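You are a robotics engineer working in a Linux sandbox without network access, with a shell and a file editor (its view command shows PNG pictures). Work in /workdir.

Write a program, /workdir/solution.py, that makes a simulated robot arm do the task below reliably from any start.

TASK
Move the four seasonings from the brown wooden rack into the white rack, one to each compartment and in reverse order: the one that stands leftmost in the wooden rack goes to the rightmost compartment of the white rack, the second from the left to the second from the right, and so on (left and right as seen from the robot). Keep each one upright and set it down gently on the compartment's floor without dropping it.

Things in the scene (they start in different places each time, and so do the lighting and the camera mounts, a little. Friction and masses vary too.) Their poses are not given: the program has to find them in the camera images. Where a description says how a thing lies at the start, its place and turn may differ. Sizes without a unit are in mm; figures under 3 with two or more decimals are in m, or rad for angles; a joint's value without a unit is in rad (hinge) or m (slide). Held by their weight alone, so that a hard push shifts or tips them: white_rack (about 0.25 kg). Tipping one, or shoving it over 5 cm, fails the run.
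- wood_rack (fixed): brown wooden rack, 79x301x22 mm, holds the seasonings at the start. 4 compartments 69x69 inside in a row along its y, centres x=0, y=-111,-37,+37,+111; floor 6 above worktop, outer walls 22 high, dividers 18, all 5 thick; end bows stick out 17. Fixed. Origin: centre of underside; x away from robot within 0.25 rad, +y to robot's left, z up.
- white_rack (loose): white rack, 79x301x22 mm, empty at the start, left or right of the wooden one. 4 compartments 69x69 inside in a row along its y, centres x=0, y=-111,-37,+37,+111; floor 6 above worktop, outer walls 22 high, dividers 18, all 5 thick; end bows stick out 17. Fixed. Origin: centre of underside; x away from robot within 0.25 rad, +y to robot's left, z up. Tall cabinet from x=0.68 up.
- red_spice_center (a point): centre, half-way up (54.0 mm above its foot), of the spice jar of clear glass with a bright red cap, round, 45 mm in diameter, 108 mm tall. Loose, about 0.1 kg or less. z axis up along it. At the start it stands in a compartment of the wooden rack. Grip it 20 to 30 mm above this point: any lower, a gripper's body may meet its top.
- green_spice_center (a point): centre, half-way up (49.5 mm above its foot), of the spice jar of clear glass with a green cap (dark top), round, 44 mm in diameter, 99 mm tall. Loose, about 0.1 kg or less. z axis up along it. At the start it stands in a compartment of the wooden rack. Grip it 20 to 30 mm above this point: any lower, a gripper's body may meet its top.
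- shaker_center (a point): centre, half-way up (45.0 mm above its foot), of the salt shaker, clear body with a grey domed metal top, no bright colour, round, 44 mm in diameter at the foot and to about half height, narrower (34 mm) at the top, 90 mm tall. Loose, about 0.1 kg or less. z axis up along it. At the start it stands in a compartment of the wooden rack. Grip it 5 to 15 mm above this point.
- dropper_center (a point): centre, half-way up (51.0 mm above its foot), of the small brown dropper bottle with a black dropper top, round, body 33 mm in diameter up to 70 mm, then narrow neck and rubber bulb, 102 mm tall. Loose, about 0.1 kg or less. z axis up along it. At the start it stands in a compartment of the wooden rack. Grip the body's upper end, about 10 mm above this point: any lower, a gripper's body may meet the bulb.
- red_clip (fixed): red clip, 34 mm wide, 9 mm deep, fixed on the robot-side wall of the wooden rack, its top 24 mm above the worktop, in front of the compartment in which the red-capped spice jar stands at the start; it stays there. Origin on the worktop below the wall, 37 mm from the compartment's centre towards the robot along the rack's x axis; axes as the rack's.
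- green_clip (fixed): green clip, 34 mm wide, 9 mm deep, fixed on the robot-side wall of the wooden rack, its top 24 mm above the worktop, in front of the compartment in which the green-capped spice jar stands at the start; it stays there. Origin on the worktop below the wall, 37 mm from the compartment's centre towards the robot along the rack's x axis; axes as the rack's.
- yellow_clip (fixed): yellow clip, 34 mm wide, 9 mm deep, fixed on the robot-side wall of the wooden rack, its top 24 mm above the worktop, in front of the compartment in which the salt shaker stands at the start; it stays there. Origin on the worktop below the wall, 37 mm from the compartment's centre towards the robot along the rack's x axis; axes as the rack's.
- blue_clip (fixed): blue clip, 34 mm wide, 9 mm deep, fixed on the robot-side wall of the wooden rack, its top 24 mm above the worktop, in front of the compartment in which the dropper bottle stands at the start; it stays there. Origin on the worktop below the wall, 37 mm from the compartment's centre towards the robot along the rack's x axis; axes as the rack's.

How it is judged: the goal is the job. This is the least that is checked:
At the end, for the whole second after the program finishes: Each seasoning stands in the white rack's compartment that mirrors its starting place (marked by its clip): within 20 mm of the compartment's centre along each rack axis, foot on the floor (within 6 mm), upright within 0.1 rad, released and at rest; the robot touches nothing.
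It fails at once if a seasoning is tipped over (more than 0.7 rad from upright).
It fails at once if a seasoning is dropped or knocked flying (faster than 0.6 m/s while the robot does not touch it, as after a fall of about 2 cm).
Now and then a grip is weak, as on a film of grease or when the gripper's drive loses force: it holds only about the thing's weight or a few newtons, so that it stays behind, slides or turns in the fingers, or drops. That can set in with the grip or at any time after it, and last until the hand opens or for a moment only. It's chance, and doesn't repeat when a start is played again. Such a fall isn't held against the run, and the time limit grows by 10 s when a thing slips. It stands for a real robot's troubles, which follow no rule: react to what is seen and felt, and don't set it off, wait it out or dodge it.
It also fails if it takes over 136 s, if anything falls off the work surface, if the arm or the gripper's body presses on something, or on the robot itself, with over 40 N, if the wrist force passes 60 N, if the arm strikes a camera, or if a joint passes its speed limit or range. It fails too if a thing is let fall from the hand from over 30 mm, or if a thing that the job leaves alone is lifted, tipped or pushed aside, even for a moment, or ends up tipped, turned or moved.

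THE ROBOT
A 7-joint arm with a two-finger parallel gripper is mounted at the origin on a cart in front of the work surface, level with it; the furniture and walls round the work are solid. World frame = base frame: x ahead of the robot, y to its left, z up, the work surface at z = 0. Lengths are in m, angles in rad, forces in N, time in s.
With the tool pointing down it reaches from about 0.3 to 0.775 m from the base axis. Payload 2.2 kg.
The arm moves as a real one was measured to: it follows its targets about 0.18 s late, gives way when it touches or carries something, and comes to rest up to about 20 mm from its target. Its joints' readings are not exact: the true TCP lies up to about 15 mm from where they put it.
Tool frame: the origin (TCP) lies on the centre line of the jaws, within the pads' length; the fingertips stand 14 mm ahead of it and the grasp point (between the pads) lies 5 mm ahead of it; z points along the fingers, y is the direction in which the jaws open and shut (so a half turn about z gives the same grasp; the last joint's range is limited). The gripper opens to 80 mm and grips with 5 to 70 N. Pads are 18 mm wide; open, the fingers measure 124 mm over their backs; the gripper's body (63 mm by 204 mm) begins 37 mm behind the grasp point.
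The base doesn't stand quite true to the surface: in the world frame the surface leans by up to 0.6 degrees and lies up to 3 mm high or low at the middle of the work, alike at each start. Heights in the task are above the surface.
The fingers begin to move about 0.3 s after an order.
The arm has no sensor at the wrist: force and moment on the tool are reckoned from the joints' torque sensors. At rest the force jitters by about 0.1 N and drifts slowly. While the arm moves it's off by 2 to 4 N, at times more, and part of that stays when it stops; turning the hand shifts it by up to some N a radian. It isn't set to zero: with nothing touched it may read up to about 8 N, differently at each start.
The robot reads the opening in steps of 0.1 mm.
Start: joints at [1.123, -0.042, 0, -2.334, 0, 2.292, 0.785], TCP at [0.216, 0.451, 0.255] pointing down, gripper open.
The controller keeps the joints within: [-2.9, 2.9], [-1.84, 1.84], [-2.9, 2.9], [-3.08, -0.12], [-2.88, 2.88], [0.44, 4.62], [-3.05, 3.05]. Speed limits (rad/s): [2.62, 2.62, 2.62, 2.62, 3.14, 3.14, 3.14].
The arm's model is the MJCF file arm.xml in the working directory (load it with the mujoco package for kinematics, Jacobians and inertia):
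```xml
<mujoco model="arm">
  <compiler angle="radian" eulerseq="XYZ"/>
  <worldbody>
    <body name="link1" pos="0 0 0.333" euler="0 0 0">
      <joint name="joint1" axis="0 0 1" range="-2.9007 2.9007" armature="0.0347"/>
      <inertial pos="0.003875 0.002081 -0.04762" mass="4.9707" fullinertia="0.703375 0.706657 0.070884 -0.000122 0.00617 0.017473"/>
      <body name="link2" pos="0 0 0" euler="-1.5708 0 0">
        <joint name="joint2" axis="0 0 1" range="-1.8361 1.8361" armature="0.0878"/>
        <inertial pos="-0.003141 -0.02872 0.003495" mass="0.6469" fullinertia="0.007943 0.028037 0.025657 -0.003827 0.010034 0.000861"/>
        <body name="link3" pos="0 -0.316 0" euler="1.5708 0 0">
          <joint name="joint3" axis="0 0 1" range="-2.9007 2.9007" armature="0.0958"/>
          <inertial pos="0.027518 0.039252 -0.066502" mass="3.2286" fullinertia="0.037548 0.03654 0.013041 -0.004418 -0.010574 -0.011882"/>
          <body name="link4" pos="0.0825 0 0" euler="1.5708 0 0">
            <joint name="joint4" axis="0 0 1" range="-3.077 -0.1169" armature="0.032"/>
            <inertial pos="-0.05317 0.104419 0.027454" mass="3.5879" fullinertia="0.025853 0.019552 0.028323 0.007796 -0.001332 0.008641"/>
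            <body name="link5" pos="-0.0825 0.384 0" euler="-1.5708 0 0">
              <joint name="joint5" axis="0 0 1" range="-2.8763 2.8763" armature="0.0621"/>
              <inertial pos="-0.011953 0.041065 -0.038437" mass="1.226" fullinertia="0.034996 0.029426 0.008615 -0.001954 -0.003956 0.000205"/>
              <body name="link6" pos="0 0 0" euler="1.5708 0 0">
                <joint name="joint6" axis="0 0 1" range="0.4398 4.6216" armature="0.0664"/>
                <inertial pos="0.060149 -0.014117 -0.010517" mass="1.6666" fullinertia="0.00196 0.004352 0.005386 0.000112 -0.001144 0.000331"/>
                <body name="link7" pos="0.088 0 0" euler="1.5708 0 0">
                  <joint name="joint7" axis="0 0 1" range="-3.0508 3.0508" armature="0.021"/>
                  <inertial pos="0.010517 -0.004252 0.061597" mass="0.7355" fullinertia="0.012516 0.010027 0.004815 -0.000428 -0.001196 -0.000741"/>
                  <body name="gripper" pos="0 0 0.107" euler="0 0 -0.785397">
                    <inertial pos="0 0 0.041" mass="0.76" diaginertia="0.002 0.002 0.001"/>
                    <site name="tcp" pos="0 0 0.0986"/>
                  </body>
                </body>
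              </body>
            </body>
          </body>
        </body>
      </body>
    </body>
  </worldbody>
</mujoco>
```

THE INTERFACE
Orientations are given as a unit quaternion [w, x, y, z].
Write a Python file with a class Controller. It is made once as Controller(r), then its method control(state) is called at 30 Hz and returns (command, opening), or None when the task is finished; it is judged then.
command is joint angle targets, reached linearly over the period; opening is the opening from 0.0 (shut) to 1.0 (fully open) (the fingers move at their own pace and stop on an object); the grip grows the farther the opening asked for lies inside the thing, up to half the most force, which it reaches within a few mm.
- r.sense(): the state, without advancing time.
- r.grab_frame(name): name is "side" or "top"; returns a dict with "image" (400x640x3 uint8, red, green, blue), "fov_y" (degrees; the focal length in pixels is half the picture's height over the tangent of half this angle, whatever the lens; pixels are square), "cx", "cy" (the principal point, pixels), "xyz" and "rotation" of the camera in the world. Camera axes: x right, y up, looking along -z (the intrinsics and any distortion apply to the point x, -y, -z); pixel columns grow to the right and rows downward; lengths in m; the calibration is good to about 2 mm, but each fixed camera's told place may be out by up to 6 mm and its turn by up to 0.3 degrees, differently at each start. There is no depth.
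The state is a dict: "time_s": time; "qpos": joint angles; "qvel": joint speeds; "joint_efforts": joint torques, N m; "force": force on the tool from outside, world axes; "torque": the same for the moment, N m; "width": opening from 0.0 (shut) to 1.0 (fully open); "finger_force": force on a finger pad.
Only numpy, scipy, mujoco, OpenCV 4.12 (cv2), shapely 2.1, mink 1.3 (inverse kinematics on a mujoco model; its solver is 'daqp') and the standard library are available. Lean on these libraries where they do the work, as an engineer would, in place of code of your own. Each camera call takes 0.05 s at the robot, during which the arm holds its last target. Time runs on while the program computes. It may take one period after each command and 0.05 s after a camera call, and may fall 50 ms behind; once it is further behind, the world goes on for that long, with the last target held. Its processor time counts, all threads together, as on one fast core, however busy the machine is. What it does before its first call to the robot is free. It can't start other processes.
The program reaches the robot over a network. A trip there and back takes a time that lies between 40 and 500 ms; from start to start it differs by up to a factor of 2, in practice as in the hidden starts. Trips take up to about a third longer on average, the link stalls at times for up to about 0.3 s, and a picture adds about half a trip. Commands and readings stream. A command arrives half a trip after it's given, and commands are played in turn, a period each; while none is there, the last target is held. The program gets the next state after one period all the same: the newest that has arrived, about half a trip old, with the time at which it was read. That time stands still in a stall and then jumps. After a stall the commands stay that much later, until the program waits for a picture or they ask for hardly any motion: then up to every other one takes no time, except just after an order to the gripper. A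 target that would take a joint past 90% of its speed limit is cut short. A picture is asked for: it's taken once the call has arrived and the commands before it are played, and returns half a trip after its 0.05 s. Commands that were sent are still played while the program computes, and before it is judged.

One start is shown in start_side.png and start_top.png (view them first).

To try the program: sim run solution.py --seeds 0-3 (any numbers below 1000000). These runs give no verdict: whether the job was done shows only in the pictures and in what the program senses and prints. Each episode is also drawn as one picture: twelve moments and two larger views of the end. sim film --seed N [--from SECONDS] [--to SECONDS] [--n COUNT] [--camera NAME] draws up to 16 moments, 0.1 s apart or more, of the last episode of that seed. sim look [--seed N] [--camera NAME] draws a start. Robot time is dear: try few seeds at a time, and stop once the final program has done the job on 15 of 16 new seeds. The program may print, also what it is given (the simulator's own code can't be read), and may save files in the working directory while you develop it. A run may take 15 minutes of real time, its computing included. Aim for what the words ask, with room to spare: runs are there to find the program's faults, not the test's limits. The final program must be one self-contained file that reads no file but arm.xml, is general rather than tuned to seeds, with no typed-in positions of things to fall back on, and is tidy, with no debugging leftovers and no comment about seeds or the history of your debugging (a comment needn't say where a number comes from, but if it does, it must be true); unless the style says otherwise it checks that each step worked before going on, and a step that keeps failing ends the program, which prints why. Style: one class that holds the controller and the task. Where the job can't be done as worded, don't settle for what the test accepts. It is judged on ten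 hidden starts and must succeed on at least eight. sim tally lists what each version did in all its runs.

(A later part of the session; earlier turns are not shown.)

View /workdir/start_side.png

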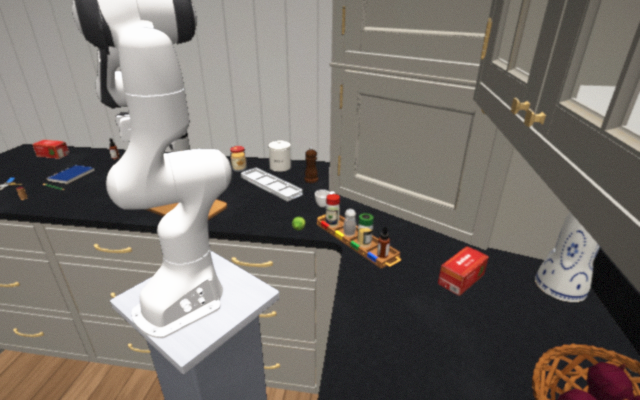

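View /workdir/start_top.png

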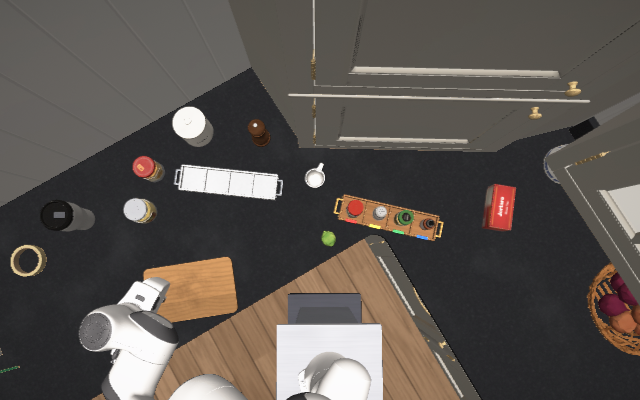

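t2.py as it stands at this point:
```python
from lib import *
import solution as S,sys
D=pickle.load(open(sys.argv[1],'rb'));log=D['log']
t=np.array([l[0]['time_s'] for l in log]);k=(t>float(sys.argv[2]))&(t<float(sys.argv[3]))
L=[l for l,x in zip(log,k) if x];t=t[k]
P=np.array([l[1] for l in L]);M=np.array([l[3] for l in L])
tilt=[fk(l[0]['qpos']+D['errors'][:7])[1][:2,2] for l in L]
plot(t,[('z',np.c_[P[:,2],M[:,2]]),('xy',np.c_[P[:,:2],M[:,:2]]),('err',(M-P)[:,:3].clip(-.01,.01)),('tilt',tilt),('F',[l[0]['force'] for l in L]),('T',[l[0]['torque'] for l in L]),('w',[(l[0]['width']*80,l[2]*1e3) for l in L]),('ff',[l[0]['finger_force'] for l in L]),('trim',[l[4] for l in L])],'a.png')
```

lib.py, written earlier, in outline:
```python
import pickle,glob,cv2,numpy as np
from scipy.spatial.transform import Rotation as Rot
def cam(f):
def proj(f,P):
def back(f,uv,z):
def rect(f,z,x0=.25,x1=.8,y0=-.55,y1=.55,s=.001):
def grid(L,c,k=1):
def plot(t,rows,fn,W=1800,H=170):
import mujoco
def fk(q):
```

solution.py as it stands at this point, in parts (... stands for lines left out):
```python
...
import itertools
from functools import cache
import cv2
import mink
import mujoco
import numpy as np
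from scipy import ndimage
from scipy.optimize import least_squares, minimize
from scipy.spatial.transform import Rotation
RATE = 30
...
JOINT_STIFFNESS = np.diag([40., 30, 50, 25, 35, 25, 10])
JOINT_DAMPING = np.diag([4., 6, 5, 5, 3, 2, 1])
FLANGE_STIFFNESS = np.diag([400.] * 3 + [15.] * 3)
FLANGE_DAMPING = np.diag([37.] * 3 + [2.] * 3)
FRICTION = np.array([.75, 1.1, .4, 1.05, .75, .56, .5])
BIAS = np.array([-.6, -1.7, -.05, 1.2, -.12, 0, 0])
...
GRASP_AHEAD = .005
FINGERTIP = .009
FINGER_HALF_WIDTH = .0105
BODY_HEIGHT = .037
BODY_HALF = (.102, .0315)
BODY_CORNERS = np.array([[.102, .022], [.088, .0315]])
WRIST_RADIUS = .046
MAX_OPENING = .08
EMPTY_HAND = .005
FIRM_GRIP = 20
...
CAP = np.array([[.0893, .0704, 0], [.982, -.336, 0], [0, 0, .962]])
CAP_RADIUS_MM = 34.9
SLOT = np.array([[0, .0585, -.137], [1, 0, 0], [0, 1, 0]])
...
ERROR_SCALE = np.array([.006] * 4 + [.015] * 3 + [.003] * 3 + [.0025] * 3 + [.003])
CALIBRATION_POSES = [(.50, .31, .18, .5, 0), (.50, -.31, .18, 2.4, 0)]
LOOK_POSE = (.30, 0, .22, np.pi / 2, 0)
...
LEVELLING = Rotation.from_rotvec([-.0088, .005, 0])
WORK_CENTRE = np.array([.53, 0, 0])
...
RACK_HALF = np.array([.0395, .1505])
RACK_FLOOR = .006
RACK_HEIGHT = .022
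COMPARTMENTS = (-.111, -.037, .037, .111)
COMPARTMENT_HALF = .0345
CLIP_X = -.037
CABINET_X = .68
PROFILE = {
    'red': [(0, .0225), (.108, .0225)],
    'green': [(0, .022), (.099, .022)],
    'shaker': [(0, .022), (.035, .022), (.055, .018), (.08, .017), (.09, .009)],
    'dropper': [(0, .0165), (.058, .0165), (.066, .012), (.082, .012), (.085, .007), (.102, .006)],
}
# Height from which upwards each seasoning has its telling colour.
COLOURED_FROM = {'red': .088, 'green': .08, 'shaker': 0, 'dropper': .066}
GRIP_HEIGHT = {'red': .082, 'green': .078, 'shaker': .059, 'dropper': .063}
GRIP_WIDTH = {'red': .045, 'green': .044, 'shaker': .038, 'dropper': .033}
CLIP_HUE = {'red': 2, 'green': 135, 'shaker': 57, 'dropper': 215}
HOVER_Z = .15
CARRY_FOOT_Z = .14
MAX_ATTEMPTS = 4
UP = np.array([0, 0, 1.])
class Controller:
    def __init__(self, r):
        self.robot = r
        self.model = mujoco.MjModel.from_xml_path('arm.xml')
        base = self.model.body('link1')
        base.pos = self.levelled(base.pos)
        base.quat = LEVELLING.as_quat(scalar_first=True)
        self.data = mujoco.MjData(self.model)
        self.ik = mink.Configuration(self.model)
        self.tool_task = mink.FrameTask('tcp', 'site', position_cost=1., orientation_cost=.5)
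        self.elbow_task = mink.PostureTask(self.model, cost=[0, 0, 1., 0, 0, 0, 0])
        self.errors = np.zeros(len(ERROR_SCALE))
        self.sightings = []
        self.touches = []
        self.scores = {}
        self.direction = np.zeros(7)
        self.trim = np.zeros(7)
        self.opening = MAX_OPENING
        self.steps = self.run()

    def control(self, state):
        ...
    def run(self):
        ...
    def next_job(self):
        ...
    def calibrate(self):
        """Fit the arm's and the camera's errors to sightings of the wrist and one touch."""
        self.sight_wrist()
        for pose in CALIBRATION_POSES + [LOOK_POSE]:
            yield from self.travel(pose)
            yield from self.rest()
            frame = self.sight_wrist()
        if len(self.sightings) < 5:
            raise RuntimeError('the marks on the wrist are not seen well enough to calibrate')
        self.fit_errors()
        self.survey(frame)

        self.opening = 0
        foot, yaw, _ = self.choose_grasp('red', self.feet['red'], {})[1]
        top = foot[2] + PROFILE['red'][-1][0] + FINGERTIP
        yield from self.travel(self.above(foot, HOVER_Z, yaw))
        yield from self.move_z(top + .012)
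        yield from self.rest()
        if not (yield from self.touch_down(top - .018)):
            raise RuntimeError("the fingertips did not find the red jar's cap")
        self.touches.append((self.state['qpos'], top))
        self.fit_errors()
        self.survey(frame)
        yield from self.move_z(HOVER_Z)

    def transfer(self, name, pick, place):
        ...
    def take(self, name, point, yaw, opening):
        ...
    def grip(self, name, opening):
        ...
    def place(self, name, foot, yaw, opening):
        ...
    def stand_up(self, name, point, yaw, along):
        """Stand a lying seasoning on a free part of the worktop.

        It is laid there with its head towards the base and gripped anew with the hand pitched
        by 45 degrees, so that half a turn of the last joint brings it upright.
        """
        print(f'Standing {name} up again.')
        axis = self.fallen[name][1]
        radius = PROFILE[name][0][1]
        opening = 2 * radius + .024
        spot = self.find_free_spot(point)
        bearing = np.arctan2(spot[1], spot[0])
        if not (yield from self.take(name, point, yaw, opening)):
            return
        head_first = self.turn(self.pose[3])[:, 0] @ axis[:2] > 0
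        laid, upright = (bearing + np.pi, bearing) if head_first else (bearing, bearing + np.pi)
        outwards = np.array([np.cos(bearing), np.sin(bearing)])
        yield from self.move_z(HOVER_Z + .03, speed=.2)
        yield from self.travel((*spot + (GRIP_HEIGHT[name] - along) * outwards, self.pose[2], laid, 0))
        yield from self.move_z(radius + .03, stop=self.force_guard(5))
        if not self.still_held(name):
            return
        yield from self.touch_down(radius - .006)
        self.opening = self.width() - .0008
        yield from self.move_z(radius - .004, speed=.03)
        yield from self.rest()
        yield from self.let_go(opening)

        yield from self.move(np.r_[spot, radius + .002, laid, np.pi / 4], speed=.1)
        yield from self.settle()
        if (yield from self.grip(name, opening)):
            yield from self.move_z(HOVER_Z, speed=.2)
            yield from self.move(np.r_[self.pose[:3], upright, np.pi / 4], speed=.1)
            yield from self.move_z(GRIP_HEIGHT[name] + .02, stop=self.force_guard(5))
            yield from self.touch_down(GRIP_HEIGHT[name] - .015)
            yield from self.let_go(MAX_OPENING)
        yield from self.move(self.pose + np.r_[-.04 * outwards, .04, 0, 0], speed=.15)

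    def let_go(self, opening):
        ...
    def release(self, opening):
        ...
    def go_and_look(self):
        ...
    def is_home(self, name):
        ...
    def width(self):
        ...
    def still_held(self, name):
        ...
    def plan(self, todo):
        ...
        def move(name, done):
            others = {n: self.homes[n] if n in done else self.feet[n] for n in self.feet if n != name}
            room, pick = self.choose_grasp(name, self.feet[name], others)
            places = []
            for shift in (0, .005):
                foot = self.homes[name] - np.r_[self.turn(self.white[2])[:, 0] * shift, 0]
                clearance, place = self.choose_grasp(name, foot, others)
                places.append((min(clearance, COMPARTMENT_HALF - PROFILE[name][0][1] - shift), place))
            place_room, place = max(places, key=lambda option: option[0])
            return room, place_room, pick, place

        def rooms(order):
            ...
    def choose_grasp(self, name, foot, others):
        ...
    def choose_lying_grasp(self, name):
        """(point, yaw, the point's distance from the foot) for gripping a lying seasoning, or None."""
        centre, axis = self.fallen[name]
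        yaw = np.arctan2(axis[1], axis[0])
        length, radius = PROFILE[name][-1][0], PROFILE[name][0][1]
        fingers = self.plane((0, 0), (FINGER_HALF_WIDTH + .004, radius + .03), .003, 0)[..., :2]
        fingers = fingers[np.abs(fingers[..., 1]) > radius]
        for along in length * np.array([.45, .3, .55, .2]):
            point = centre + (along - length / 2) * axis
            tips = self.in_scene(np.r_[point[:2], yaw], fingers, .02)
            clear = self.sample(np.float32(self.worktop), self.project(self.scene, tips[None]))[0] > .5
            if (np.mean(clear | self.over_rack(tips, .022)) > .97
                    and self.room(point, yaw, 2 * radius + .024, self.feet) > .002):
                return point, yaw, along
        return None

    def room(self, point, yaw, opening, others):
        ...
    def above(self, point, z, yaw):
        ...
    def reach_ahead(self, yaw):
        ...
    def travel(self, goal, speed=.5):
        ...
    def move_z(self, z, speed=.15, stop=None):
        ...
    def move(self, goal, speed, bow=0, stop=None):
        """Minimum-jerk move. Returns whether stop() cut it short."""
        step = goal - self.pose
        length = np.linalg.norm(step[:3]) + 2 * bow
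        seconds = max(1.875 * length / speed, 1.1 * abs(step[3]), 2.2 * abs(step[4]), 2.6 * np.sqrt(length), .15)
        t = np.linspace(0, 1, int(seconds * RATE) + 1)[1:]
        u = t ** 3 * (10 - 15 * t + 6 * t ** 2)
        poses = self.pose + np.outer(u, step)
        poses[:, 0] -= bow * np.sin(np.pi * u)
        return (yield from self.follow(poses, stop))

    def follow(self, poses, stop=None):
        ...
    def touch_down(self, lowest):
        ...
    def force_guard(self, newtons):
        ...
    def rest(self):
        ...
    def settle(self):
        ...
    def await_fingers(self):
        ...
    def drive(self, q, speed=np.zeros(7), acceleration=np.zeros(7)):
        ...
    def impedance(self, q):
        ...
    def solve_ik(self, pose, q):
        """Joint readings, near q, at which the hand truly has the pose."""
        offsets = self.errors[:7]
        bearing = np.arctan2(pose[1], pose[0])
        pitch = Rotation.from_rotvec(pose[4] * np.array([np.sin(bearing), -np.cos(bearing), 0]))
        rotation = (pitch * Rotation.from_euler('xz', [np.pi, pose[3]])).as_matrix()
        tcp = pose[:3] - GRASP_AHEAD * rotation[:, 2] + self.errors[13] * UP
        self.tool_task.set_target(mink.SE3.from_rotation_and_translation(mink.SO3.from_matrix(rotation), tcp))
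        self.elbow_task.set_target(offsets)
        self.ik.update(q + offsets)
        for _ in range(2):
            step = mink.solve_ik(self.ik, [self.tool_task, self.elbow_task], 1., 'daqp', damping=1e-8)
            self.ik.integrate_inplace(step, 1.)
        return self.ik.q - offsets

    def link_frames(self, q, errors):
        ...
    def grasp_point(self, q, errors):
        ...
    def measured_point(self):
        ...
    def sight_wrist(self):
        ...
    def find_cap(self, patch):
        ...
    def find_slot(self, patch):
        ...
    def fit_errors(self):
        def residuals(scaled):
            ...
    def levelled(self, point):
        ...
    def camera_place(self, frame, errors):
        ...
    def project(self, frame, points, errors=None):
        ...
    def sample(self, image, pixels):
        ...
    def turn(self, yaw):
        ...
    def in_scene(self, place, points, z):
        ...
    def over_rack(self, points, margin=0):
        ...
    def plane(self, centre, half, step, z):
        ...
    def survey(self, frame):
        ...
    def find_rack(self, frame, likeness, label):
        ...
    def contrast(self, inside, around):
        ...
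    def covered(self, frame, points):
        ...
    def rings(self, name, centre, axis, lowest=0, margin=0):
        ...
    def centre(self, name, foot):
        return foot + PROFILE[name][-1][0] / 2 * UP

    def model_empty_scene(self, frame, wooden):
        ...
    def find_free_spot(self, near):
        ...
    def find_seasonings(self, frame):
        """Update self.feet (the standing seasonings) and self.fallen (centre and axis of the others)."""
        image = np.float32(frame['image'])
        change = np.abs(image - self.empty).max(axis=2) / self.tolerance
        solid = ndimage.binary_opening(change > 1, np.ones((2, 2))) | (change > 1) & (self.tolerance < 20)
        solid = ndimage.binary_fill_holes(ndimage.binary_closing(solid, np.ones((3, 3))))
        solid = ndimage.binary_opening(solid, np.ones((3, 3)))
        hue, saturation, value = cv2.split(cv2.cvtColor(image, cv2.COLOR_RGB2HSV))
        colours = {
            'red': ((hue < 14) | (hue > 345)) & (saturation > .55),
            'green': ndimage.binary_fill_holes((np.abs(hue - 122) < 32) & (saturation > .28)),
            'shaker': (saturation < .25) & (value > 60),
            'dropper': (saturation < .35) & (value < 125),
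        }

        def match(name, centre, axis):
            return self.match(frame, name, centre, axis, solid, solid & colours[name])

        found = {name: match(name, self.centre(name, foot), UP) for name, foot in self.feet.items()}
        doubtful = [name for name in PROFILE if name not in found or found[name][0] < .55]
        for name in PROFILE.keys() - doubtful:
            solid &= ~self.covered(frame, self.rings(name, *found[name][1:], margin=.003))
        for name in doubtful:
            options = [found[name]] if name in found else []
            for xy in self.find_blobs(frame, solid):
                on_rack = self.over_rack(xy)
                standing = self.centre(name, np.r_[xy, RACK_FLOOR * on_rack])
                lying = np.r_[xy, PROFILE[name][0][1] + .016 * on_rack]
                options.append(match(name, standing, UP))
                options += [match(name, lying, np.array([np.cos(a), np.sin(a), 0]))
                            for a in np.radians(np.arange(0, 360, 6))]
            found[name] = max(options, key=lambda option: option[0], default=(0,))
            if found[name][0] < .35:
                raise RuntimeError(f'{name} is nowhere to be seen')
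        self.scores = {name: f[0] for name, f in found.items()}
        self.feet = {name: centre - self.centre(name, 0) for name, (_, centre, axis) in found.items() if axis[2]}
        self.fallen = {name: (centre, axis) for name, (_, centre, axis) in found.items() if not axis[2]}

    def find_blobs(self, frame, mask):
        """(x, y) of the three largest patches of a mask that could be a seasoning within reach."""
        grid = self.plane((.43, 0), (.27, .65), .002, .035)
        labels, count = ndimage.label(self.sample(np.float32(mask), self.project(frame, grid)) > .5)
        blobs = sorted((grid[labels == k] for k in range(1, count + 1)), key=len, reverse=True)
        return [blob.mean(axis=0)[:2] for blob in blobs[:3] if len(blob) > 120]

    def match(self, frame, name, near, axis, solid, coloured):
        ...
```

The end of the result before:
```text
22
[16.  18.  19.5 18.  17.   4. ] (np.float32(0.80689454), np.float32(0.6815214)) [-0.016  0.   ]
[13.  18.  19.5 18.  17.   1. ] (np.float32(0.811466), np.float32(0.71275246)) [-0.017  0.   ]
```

```bash
cd /workdir; python - <<'E'
s=open('solution.py').read()
def R(a,b):
    global s
    assert a in s,a
    s=s.replace(a,b)
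R("[(0, .022), (.035, .022), (.055, .018), (.08, .017), (.09, .009)]","[(0, .018), (.02, .02), (.035, .02), (.055, .018), (.076, .017), (.09, .007)]")
R("# Height from which","""LENGTH = {name: profile[-1][0] for name, profile in PROFILE.items()}
RADIUS = {name: max(radius for _, radius in profile) for name, profile in PROFILE.items()}
# Height from which""")
R("PROFILE[name][0][1]","RADIUS[name]");R("PROFILE[name][-1][0]","LENGTH[name]");R("PROFILE['red'][-1][0]","LENGTH['red']")
R("found[name][0] < .55","found[name][0] < .52")
R("for xy in self.find_blobs","for xy, heading in self.find_blobs")
R("for a in np.radians(np.arange(0, 360, 6))]","for a in heading + np.add.outer([0, np.pi], [-.16, -.08, 0, .08, .16]).ravel()]")
R('"""(x, y) of the three','"""(x, y) and long direction of the three')
R("""        return [blob.mean(axis=0)[:2] for blob in blobs[:3] if len(blob) > 120]
""","""        for blob in blobs[:3]:
            if len(blob) > 120:
                dx, dy = np.linalg.eigh(np.cov(blob[:, :2].T))[1][:, 1]
                yield blob[:, :2].mean(axis=0), np.arctan2(dy, dx)
""")
open('solution.py','w').write(s)
E
python t7.py data/run_* | grep -E "shaker dy|  \{"
cat > droptail.py <<'E'
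    def place(s,name,foot,yaw,opening):
        if name!=DROP or getattr(s,'dropped',0):
            yield from super().place(name,foot,yaw,opening);return
        s.dropped=1;y0=s.pose[1]
        for _ in s.travel(s.above(foot,s.pose[2],yaw)):
            if (s.pose[1]-y0)/(foot[1]-y0)>FRAC: s.opening=.06
            yield
        s.say('dropped')
E
(cat solution.py devtail.py droptail.py; echo "DROP='green';FRAC=.03") > drop.py;  sim run drop.py --seeds 0 | grep -v " err "
```

```text
   shaker dy 0.15 yaw 1.6 1.6 across change -1.0 along 2.0 score 0.85 min 0.70 cpu 0.18
   shaker dy -0.26 yaw 1.6 0.2 across change -1.9 along -0.6 score 0.80 min 0.71 cpu 0.18
   shaker dy 0.80 yaw 1.6 1.6 across change -2.1 along -0.0 score 0.65 min 0.65 cpu 0.18
   shaker dy 0.19 yaw 1.6 1.6 across change -0.1 along 1.0 score 0.81 min 0.73 cpu 0.19
   shaker dy -0.67 yaw 0.8 1.6 across change 2.7 along 1.0 score 0.76 min 0.71 cpu 0.19
   shaker dy 0.45 yaw 0.9 1.6 across change -1.0 along -0.0 score 0.84 min 0.70 cpu 0.18
   shaker dy 0.41 yaw 1.6 1.4 across change -2.7 along 0.6 score 0.78 min 0.72 cpu 0.19
   shaker dy -0.53 yaw 0.9 1.6 across change 0.3 along 1.0 score 0.81 min 0.71 cpu 0.20
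   shaker dy -0.59 yaw 0.3 1.6 across change 2.8 along 1.0 score 0.75 min 0.69 cpu 0.12
    {'red': (array([0.387, 0.057, 0.022]), array([-0.957,  0.289,  0.   ]))} {'red': np.float32(0.79261875), 'shaker': np.float32(0.8294977), 'green': np.float32(0.76248276), 'dropper': np.float32(0.73540497)} 0.7942076749999991 [None]
    {'green': (array([ 0.492, -0.009,  0.038]), array([-0.966, -0.259,  0.   ])), 'red': (array([0.387, 0.055, 0.022]), array([-0.96 ,  0.281,  0.   ]))} {'shaker': np.float32(0.81468815), 'green': np.float32(0.64492834), 'dropper': np.float32(0.7323339), 'red': np.float32(0.80568975)} 1.3603161440000022 [(array([ 0.497, -0.008,  0.038]), np.float64(-2.8801192196269), np.float64(0.044550000000000006)), None]
seed 0: ran (109.23 s, 1.01 s of it while the program computed)
  peaks (forces smoothed over 0.04 s; joint_speed as a share of its limit): {'wrist_N': 8.82, 'joint_speed': 0.88}
  printed:
    6.5 see [('r', 0.8), ('s', 0.83), ('g', 0.76), ('d', 0.71)] 
    9.9 touch True z-low 19.2 cmd 15.6 w 0.4 ff 1.4
    9.9 see [('r', 0.8), ('s', 0.83), ('g', 0.76), ('d', 0.71)] 
    10.4 plan red [([0.514, 0.009], 90, 77), ([0.517, -0.164], 90, 77)]
    20.5 touch True z-low 8.8 cmd 4.4 w 43.5 ff 35.0
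    23.8 see [('r', 0.74, [0.0, 1.0]), ('s', 0.84), ('g', 0.76), ('d', 0.71)] 
    23.8 plan shaker [([0.528, 0.076], 90, 70), ([0.525, -0.238], 90, 70)]
    35.7 touch True z-low 8.5 cmd 3.2 w 34.4 ff 34.9
    39.2 see [('r', 0.74, [0.0, 1.0]), ('s', 0.84, [-1.0, -1.0]), ('g', 0.76), ('d', 0.71)] 
    39.2 plan green [([0.546, 0.148], 90, 76), ([0.533, -0.312], 90, 76)]
    46.3 dropped
    48.3 see [('r', 0.74, [0.0, 1.0]), ('s', 0.84, [-1.0, -1.0]), ('d', 0.71)] {'green': (array([ 0.493, -0.009,  0.038]), array([-0.96, -0.27,  0.  ]), np.float32(0.6606349))}
    Standing green up again.
    59.1 touch True z-low 17.1 cmd 15.0 w 42.4 ff 35.0
    72.1 touch False z-low -1.9 cmd 0.2 w 42.4 ff 34.3
    76.4 see [('r', 0.74, [0.0, 1.0]), ('s', 0.84, [-1.0, -1.0]), ('d', 0.72), ('g', 0.83)] 
    76.4 plan dropper [([0.566, 0.218], 57, 65), ([0.542, -0.385], 90, 65)]
    89.4 touch True z-low 7.7 cmd 0.8 w 30.7 ff 35.0
    93.4 see [('r', 0.74, [0.0, 1.0]), ('s', 0.84, [-1.0, -1.0]), ('d', 0.75, [-2.0, 3.0]), ('g', 0.83)] 
    93.4 plan green [([0.38, -0.342], 90, 76), ([0.533, -0.312], 90, 76)]
    100.8 WEAK 19.6 [ 0.533 -0.312  0.218  1.571  0.   ]
    104.2 touch True z-low 12.2 cmd 9.2 w 42.1 ff 35.0
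    107.6 see [('r', 0.74, [0.0, 1.0]), ('s', 0.84, [-1.0, -1.0]), ('d', 0.7, [-2.0, 3.0]), ('g', 0.71, [-1.0, -2.0])] 
    All four seasonings stand in their compartments.
    /workdir/data/run_1799224244269575869.pkl
seed 0 drawn, picture: /workdir/pics/film_39_0.png
1 run
```

```bash
cd /workdir; python t2.py data/run_1799224244269575869.pkl 48 77; sim film --seed 0 --from 57 --to 74 --n 16
```

View /workdir/a.png

```text
picture: /workdir/pics/part_1_0.png
Traceback (most recent call last):
  File "/workdir/t2.py", line 8, in <module>
    plot(t,[('z',np.c_[P[:,2],M[:,2]]),('xy',np.c_[P[:,:2],M[:,:2]]),('err',(M-P)[:,:3].clip(-.01,.01)),('tilt',tilt),('F',[l[0]['force'] for l in L]),('T',[l[0]['torque'] for l in L]),('w',[(l[0]['width']*80,l[2]*1e3) for l in L]),('ff',[l[0]['finger_force'] for l in L]),('trim',[l[4] for l in L])],'a.png')
                                                                             ~^~
ValueError: operands could not be broadcast together with shapes (852,3) (852,5)
```

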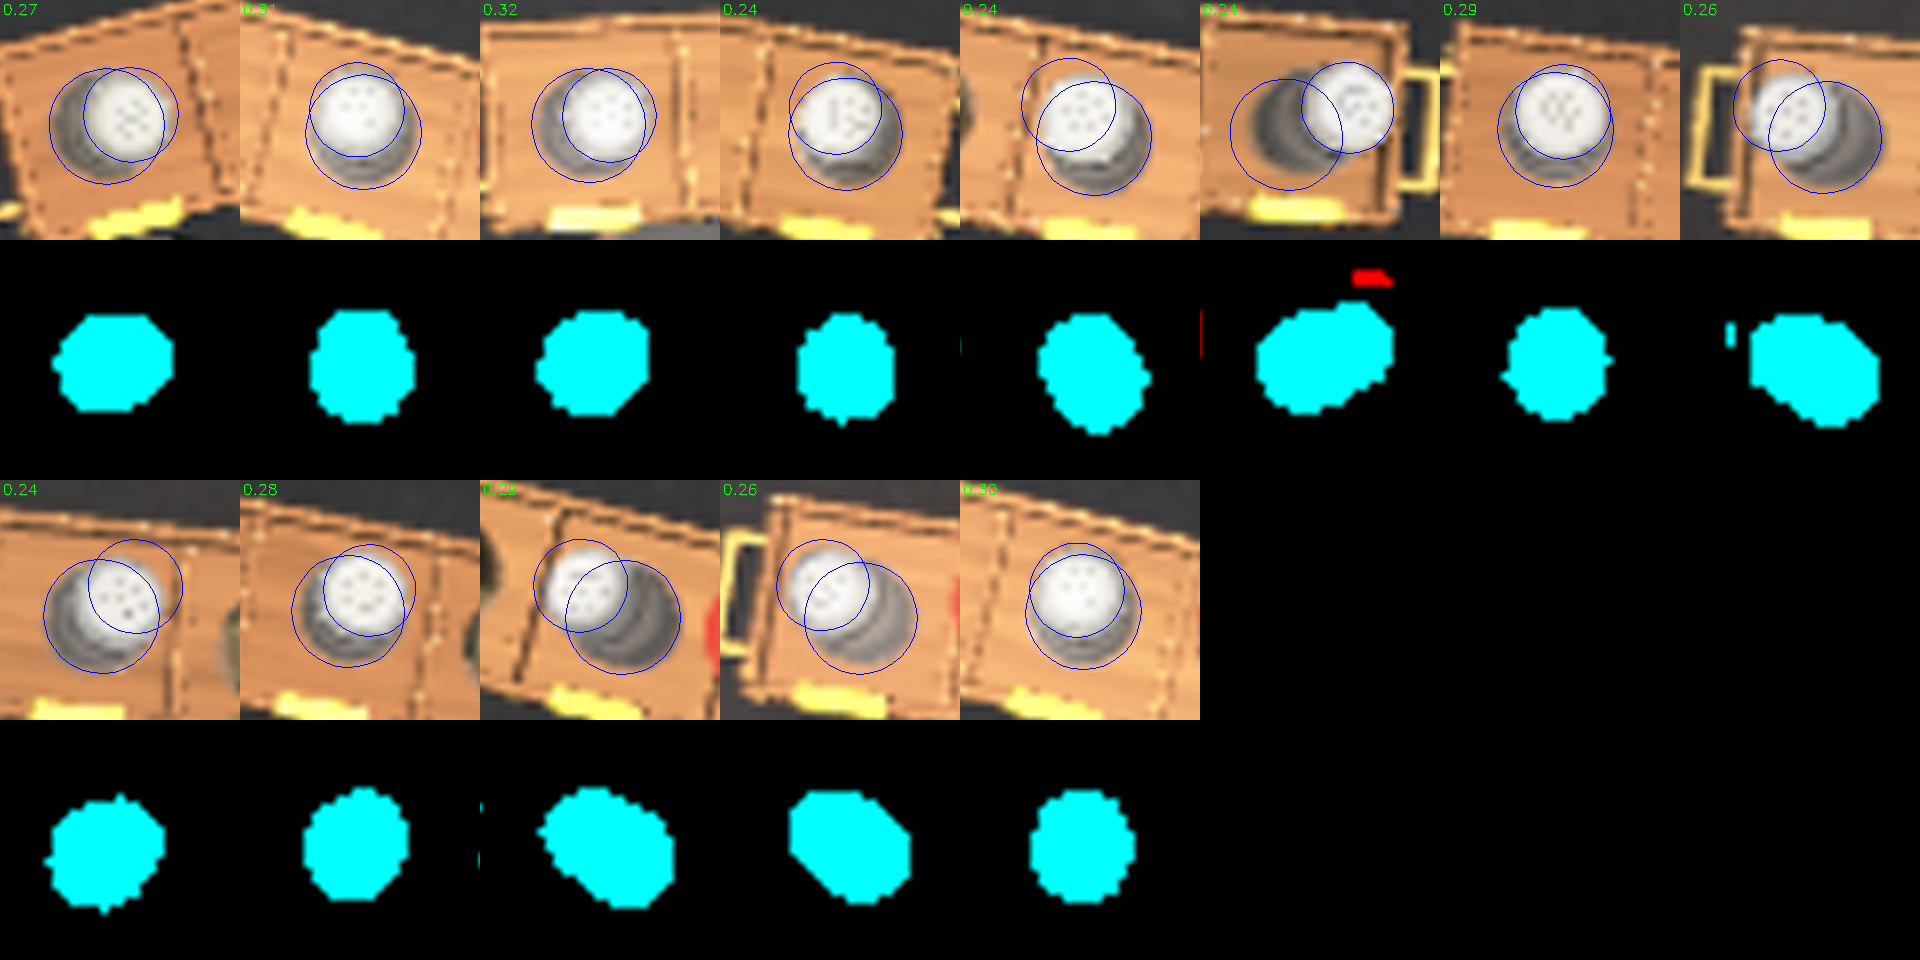

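```bash
cd /workdir; sed -i 's/(M-P)\[:,:3\]/(M[:,:3]-P[:,:3])/; s/(.tilt.,tilt)/("qv",[l[0]["qvel"] for l in L])/' t2.py; python t2.py data/run_1799224244269575869.pkl 48 77
```

View /workdir/a.png

View /workdir/pics/part_1_0.png

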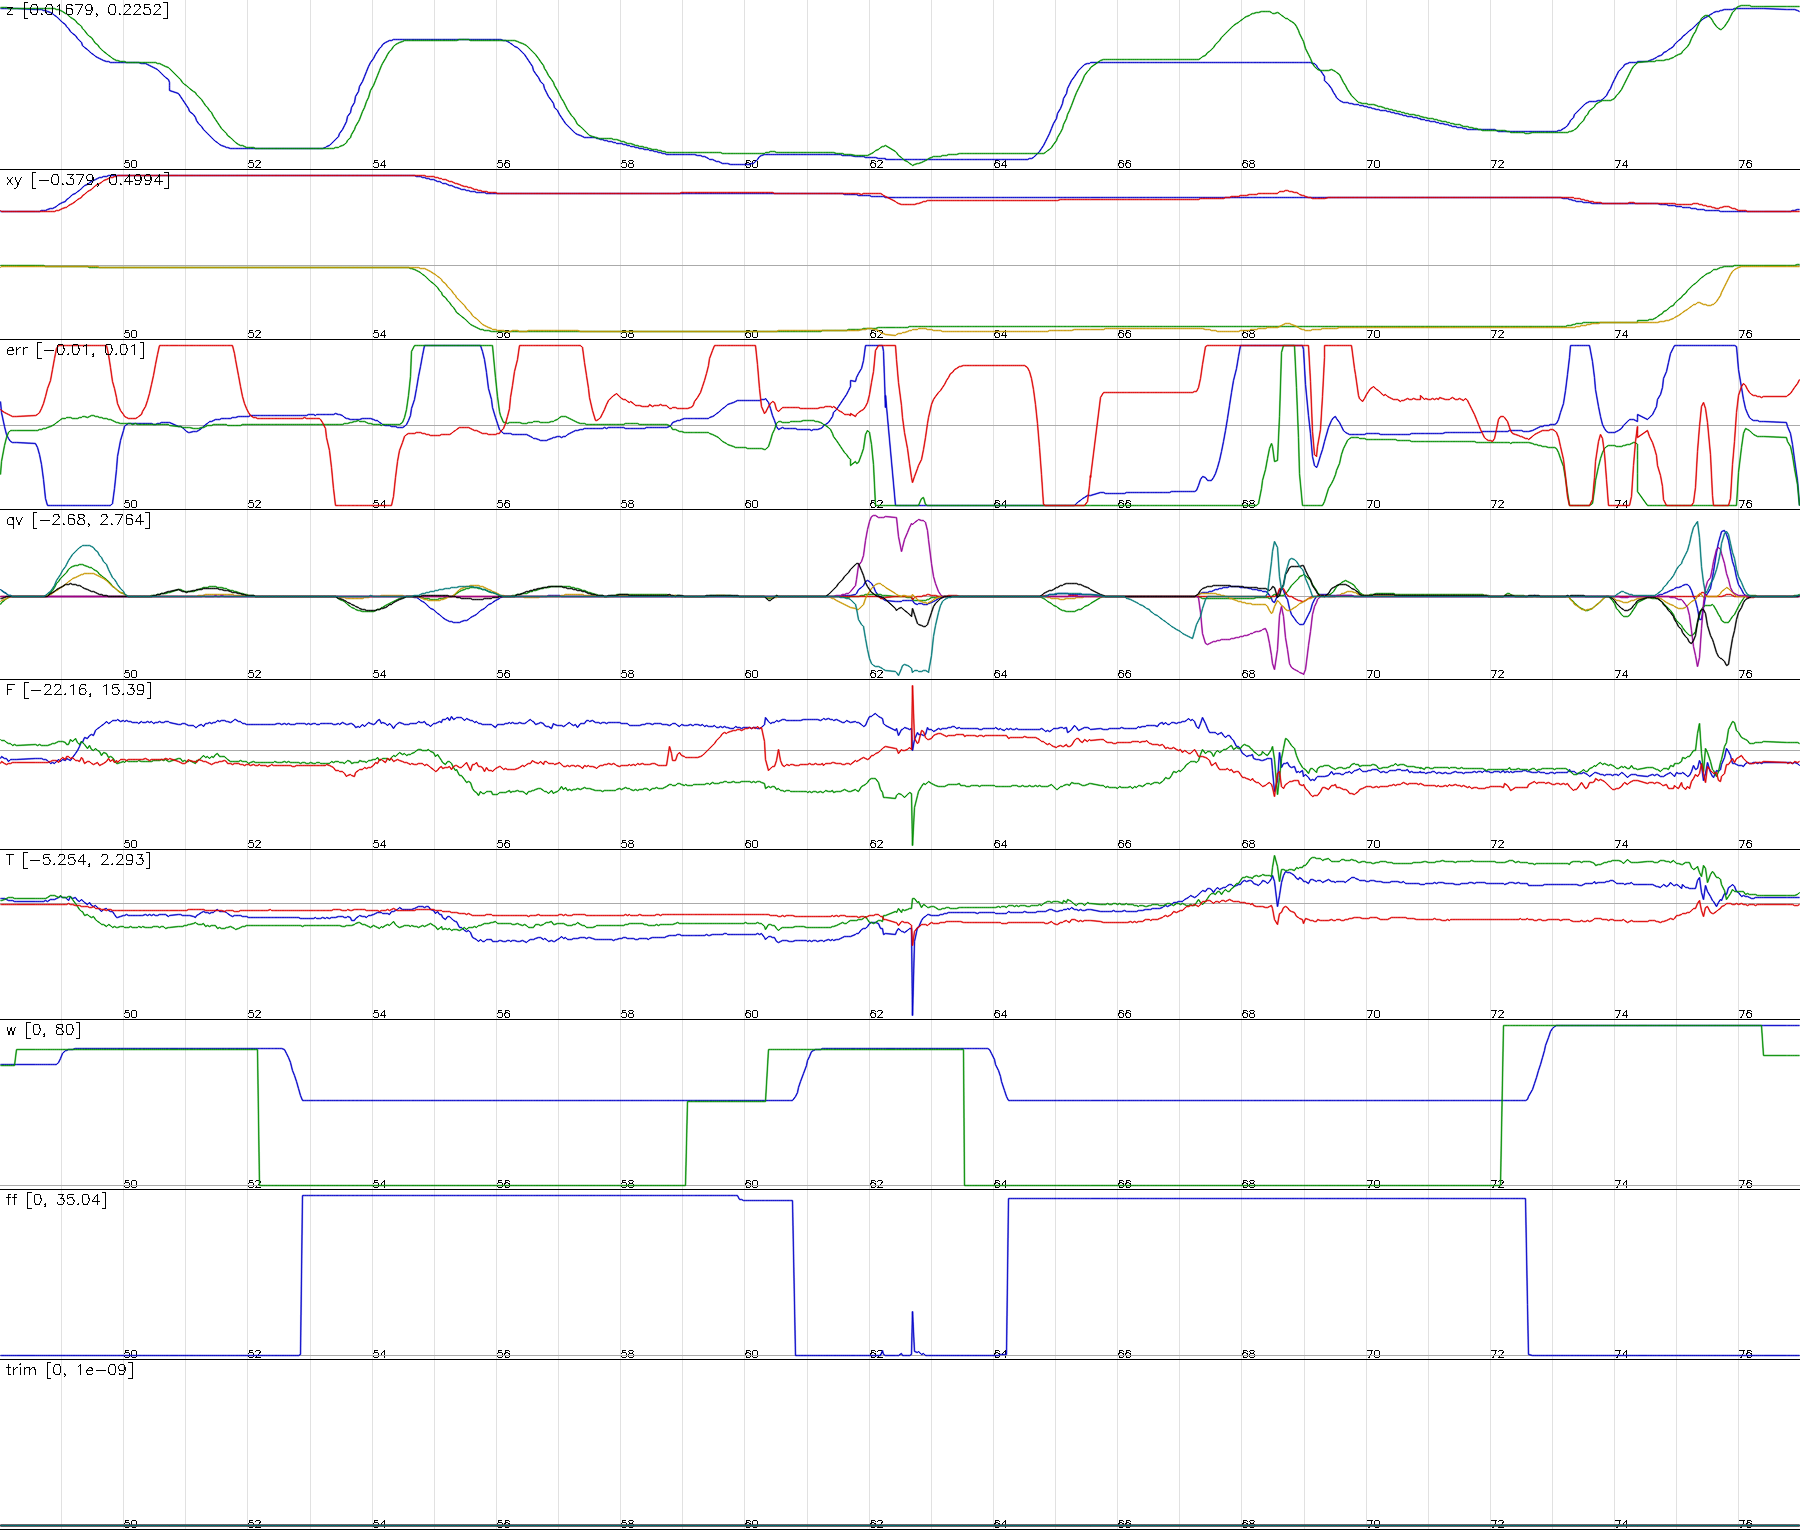

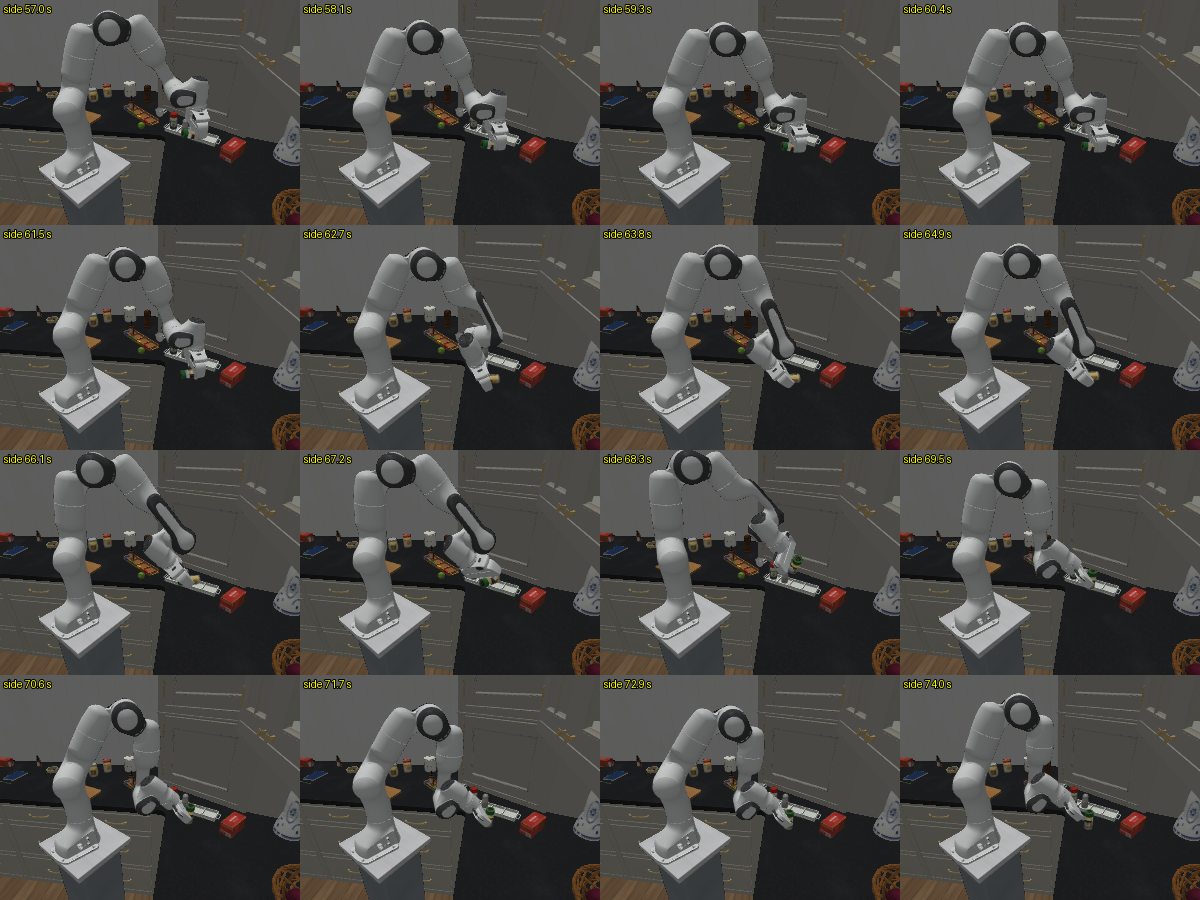

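```bash
cd /workdir; python - <<'E'
s=open('solution.py').read()
def R(a,b):
    global s
    assert a in s,a
    s=s.replace(a,b)
R("        self.elbow_task = mink.PostureTask(self.model, cost=[0, 0, 1., 0, 0, 0, 0])","        # Joints 3 and 5 keep the arm in one vertical plane, also where the wrist is stretched out.\n        self.posture_task = mink.PostureTask(self.model, cost=[0, 0, 1., 0, .15, 0, 0])")
R("self.elbow_task.set_target(offsets)","self.posture_task.set_target(offsets * [0, 0, 1, 0, 0, 0, 0])")
R("self.elbow_task","self.posture_task")
R("self.width() - .0008","self.width() + .001")
R("1.1 * abs(step[3])","1.25 * abs(step[3])")
R("        self.opening = self.width() + .001\n","        self.opening = self.width() + .001  # a looser grip lets it pivot until it lies flat\n")
open('solution.py','w').write(s)
E
cat > t9.py <<'E'
from lib import *
import solution as S
c=S.Controller(None);c.errors[:7]=[0,.004,.006,-.003,.021,-.01,-.026]
for r in (.48,.55,.62):
  for b in (-1.,.7):
    for flip in (0,1):
      spot=r*np.array([np.cos(b),np.sin(b)]);l,u=(b+np.pi,b) if flip else (b,b+np.pi)
      c.target=np.array([0,-.5,0,-2.8,0,2.3,-.78]);c.pose=np.array(S.LOOK_POSE)
      for _ in range(5):c.target=c.solve_ik(c.pose,c.target)
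      Q=[];low=[]
      for g in (lambda:c.travel((*spot,.18,l,0)),lambda:c.move_z(.018),lambda:c.move(np.r_[c.pose[:4],np.pi/4],.1),lambda:c.move_z(.15,.2),lambda:c.move(np.r_[c.pose[:3],u,np.pi/4],.1),lambda:c.move_z(.05),lambda:c.move(c.pose+np.r_[-.04*spot/r,.04,0,0],.15),lambda:c.move_z(.15),lambda:c.travel(S.LOOK_POSE)):
        for _ in g(): Q.append(c.target);low.append(c.link_frames(c.target,c.errors)[0][0][2])
      Q=np.array(Q);print(r,b,flip,abs(np.diff(Q,axis=0)).max(0)*30,Q.min(0)[[3,4,6]],Q.max(0)[[1,4,5,6]],round(min(low),3))
E
python t9.py
(cat solution.py devtail.py droptail.py; echo "DROP='green';FRAC=.03") > drop.py;  sim run drop.py --seeds 0 | grep -v " err " &
(cat solution.py devtail.py droptail.py; echo "DROP='dropper';FRAC=.1") > drop2.py;  sim run drop2.py --seeds 1,7 | grep -v " err "; wait
```

```text
0.48 -1.0 0 [1.187 1.378 0.003 0.533 0.171 2.301 1.789] [-3.074 -0.033 -2.326] [0.799 0.001 4.183 0.82 ] 0.105
0.48 -1.0 1 [1.291 1.001 0.002 0.823 0.09  1.456 1.913] [-3.074 -0.033 -2.344] [0.799 0.001 4.183 0.82 ] 0.105
0.48 0.7 0 [0.977 0.932 0.001 0.763 0.058 1.461 2.054] [-3.074 -0.027 -2.331] [ 0.785 -0.004  4.195  0.813] 0.105
0.48 0.7 1 [0.856 1.276 0.002 0.47  0.095 2.114 1.837] [-3.074 -0.027 -2.336] [ 0.785 -0.004  4.195  0.813] 0.105
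0.55 -1.0 0 [1.216 1.599 0.003 0.706 0.141 2.117 1.801] [-3.074 -0.033 -2.325] [0.811 0.001 4.009 0.821] 0.105
0.55 -1.0 1 [1.221 1.079 0.002 1.027 0.076 1.397 1.776] [-3.074 -0.033 -2.342] [0.811 0.001 4.009 0.821] 0.105
0.55 0.7 0 [0.936 1.058 0.001 1.011 0.051 1.4   1.92 ] [-3.042 -0.026 -2.331] [ 0.795 -0.005  4.02   0.813] 0.105
0.55 0.7 1 [0.872 1.357 0.002 0.559 0.084 1.891 1.821] [-3.042 -0.026 -2.334] [ 0.795 -0.005  4.02   0.813] 0.105
0.62 -1.0 0 [1.158 1.473 0.003 0.846 0.12  1.742 1.685] [-3.051 -0.032 -2.324] [0.86  0.    3.845 0.821] 0.105
0.62 -1.0 1 [1.141 1.122 0.002 1.209 0.069 1.364 1.63 ] [-3.051 -0.032 -2.34 ] [0.86  0.    3.845 0.821] 0.105
0.62 0.7 0 [0.884 1.139 0.001 1.233 0.045 1.365 1.765] [-2.998 -0.025 -2.331] [ 0.841 -0.005  3.856  0.813] 0.105
0.62 0.7 1 [0.889 1.374 0.002 0.759 0.075 1.739 1.805] [-2.998 -0.025 -2.333] [ 0.841 -0.005  3.856  0.813] 0.105
seed 1: ran (82.57 s, 0.92 s of it while the program computed)
  peaks (forces smoothed over 0.04 s; joint_speed as a share of its limit): {'wrist_N': 4.75, 'joint_speed': 0.71}
  printed:
    6.5 see [('g', 0.68), ('r', 0.78), ('d', 0.72), ('s', 0.81)] 
    10.1 touch True z-low 18.5 cmd 15.6 w 0.4 ff 1.3
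    10.1 see [('g', 0.68), ('r', 0.78), ('d', 0.72), ('s', 0.81)] 
    10.8 plan green [([0.515, -0.348], 90, 76), ([0.507, 0.37], 90, 76)]
    22.4 touch True z-low 8.1 cmd 5.0 w 42.1 ff 35.0
    25.9 see [('g', 0.76, [1.0, 1.0]), ('r', 0.78), ('d', 0.75), ('s', 0.82)] 
    25.9 plan red [([0.499, -0.272], 90, 77), ([0.503, 0.296], 90, 77)]
    37.7 touch True z-low 8.6 cmd 5.6 w 42.9 ff 35.0
    41.2 see [('g', 0.76, [1.0, 1.0]), ('r', 0.77, [1.0, -2.0]), ('d', 0.76), ('s', 0.82)] 
    41.2 plan dropper [([0.481, -0.203], 90, 65), ([0.5, 0.222], 90, 65)]
    48.5 dropped
    50.3 see [('g', 0.76, [1.0, 1.0]), ('r', 0.77, [1.0, -2.0]), ('s', 0.82)] {'dropper': (array([0.569, 0.052, 0.016]), array([0.84, 0.54, 0.  ]), np.float32(0.73384833))}
    Standing dropper up again.
    63.1 touch True z-low 7.0 cmd 3.6 w 31.1 ff 34.9
    75.4 touch True z-low 15.3 cmd 11.6 w 30.9 ff 35.0
    80.9 see [('g', 0.76, [1.0, 1.0]), ('r', 0.77, [1.0, -2.0]), ('s', 0.82)] {'dropper': (array([0.569, 0.052, 0.016]), array([0.84, 0.54, 0.  ]), np.float32(0.73384833))}
    Giving up: dropper is nowhere to be seen
    /workdir/data/run_1799224676656378080.pkl
seed 7: ran (58.95 s, 1.25 s of it while the program computed)
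  peaks (forces smoothed over 0.04 s; joint_speed as a share of its limit): {'wrist_N': 10.59, 'joint_speed': 0.71}
  printed:
    6.9 see [('g', 0.73), ('d', 0.75), ('r', 0.79), ('s', 0.83)] 
    10.4 touch True z-low 19.1 cmd 15.6 w 0.4 ff 1.6
    10.4 see [('g', 0.73), ('d', 0.75), ('r', 0.79), ('s', 0.83)] 
    11.0 plan green [([0.477, -0.23], 90, 76), ([0.515, 0.399], 90, 76)]
    23.9 touch True z-low 8.9 cmd 4.4 w 42.0 ff 35.0
    27.5 see [('g', 0.72, [1.0, 0.0]), ('d', 0.73), ('r', 0.77), ('s', 0.83)] 
    27.5 plan dropper [([0.49, -0.157], 90, 65), ([0.527, 0.326], 90, 65)]
    35.4 dropped
    37.4 see [('g', 0.73, [1.0, 0.0]), ('r', 0.79), ('s', 0.83)] {'dropper': (array([0.485, 0.212, 0.016]), array([-0.14,  0.99,  0.  ]), np.float32(0.70644975))}
    Standing dropper up again.
    The hand met something on its way down to dropper.
    44.1 see [('g', 0.71, [1.0, 0.0]), ('r', 0.78), ('s', 0.83)] {'dropper': (array([0.485, 0.212, 0.016]), array([-0.14,  0.99,  0.  ]), np.float32(0.6995936))}
    Standing dropper up again.
    The hand met something on its way down to dropper.
    50.6 see [('g', 0.71, [1.0, 0.0]), ('r', 0.78), ('s', 0.83)] {'dropper': (array([0.485, 0.212, 0.016]), array([-0.13,  0.99,  0.  ]), np.float32(0.5927718))}
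    Standing dropper up again.
    The hand met something on its way down to dropper.
    57.2 see [('g', 0.71, [1.0, 0.0]), ('r', 0.78), ('s', 0.83)] {'dropper': (array([0.485, 0.212, 0.016]), array([-0.14,  0.99,  0.  ]), np.float32(0.6158055))}
    Giving up: dropper is not in its compartment after 4 attempts
    /workdir/data/run_1799224669802562613.pkl
seed 1 drawn, picture: /workdir/pics/film_42_1.png
seed 7 drawn, picture: /workdir/pics/film_42_7.png
2 run
seed 0: ran (111.57 s, 0.98 s of it while the program computed)
  peaks (forces smoothed over 0.04 s; joint_speed as a share of its limit): {'wrist_N': 8.8, 'joint_speed': 0.71}
  printed:
    6.6 see [('r', 0.81), ('s', 0.83), ('g', 0.76), ('d', 0.73)] 
    10.1 touch True z-low 19.3 cmd 14.4 w 0.4 ff 1.9
    10.1 see [('r', 0.8), ('s', 0.83), ('g', 0.76), ('d', 0.73)] 
    10.8 plan red [([0.514, 0.009], 90, 77), ([0.517, -0.164], 90, 77)]
    20.9 touch True z-low 8.7 cmd 2.0 w 43.5 ff 35.0
    24.4 see [('r', 0.74, [-1.0, 1.0]), ('s', 0.83), ('g', 0.75), ('d', 0.7)] 
    24.4 plan shaker [([0.527, 0.076], 90, 70), ([0.525, -0.238], 90, 70)]
    36.2 touch True z-low 8.3 cmd 2.0 w 34.4 ff 34.9
    40.0 see [('r', 0.74, [-1.0, 1.0]), ('s', 0.83, [-1.0, -1.0]), ('g', 0.75), ('d', 0.71)] 
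    40.0 plan green [([0.547, 0.148], 90, 76), ([0.533, -0.311], 90, 76)]
    47.1 dropped
    49.1 see [('r', 0.74, [-1.0, 1.0]), ('s', 0.83, [-1.0, -1.0]), ('d', 0.71)] {'green': (array([ 0.494, -0.009,  0.038]), array([-0.99, -0.14,  0.  ]), np.float32(0.63285923))}
    Standing green up again.
    61.5 touch True z-low 14.6 cmd 7.8 w 42.4 ff 35.0
    75.0 touch True z-low 12.7 cmd 5.0 w 42.1 ff 35.0
    79.2 see [('r', 0.74, [-1.0, 1.0]), ('s', 0.83, [-1.0, -1.0]), ('d', 0.7), ('g', 0.82)] 
    79.2 plan dropper [([0.566, 0.219], 57, 65), ([0.542, -0.385], 90, 65)]
    91.9 touch True z-low 7.9 cmd 3.2 w 30.6 ff 35.0
    95.5 see [('r', 0.74, [-1.0, 1.0]), ('s', 0.83, [-1.0, -1.0]), ('d', 0.75, [-1.0, 4.0]), ('g', 0.81)] 
    95.5 plan green [([0.375, -0.334], 90, 76), ([0.533, -0.311], 90, 76)]
    106.5 touch True z-low 8.9 cmd 5.0 w 42.0 ff 34.7
    109.9 see [('r', 0.74, [-1.0, 1.0]), ('s', 0.83, [-1.0, -1.0]), ('d', 0.71, [-1.0, 4.0]), ('g', 0.69, [-1.0, -2.0])] 
    All four seasonings stand in their compartments.
    /workdir/data/run_1799224678715738090.pkl
seed 0 drawn, picture: /workdir/pics/film_40_0.png
1 run
```

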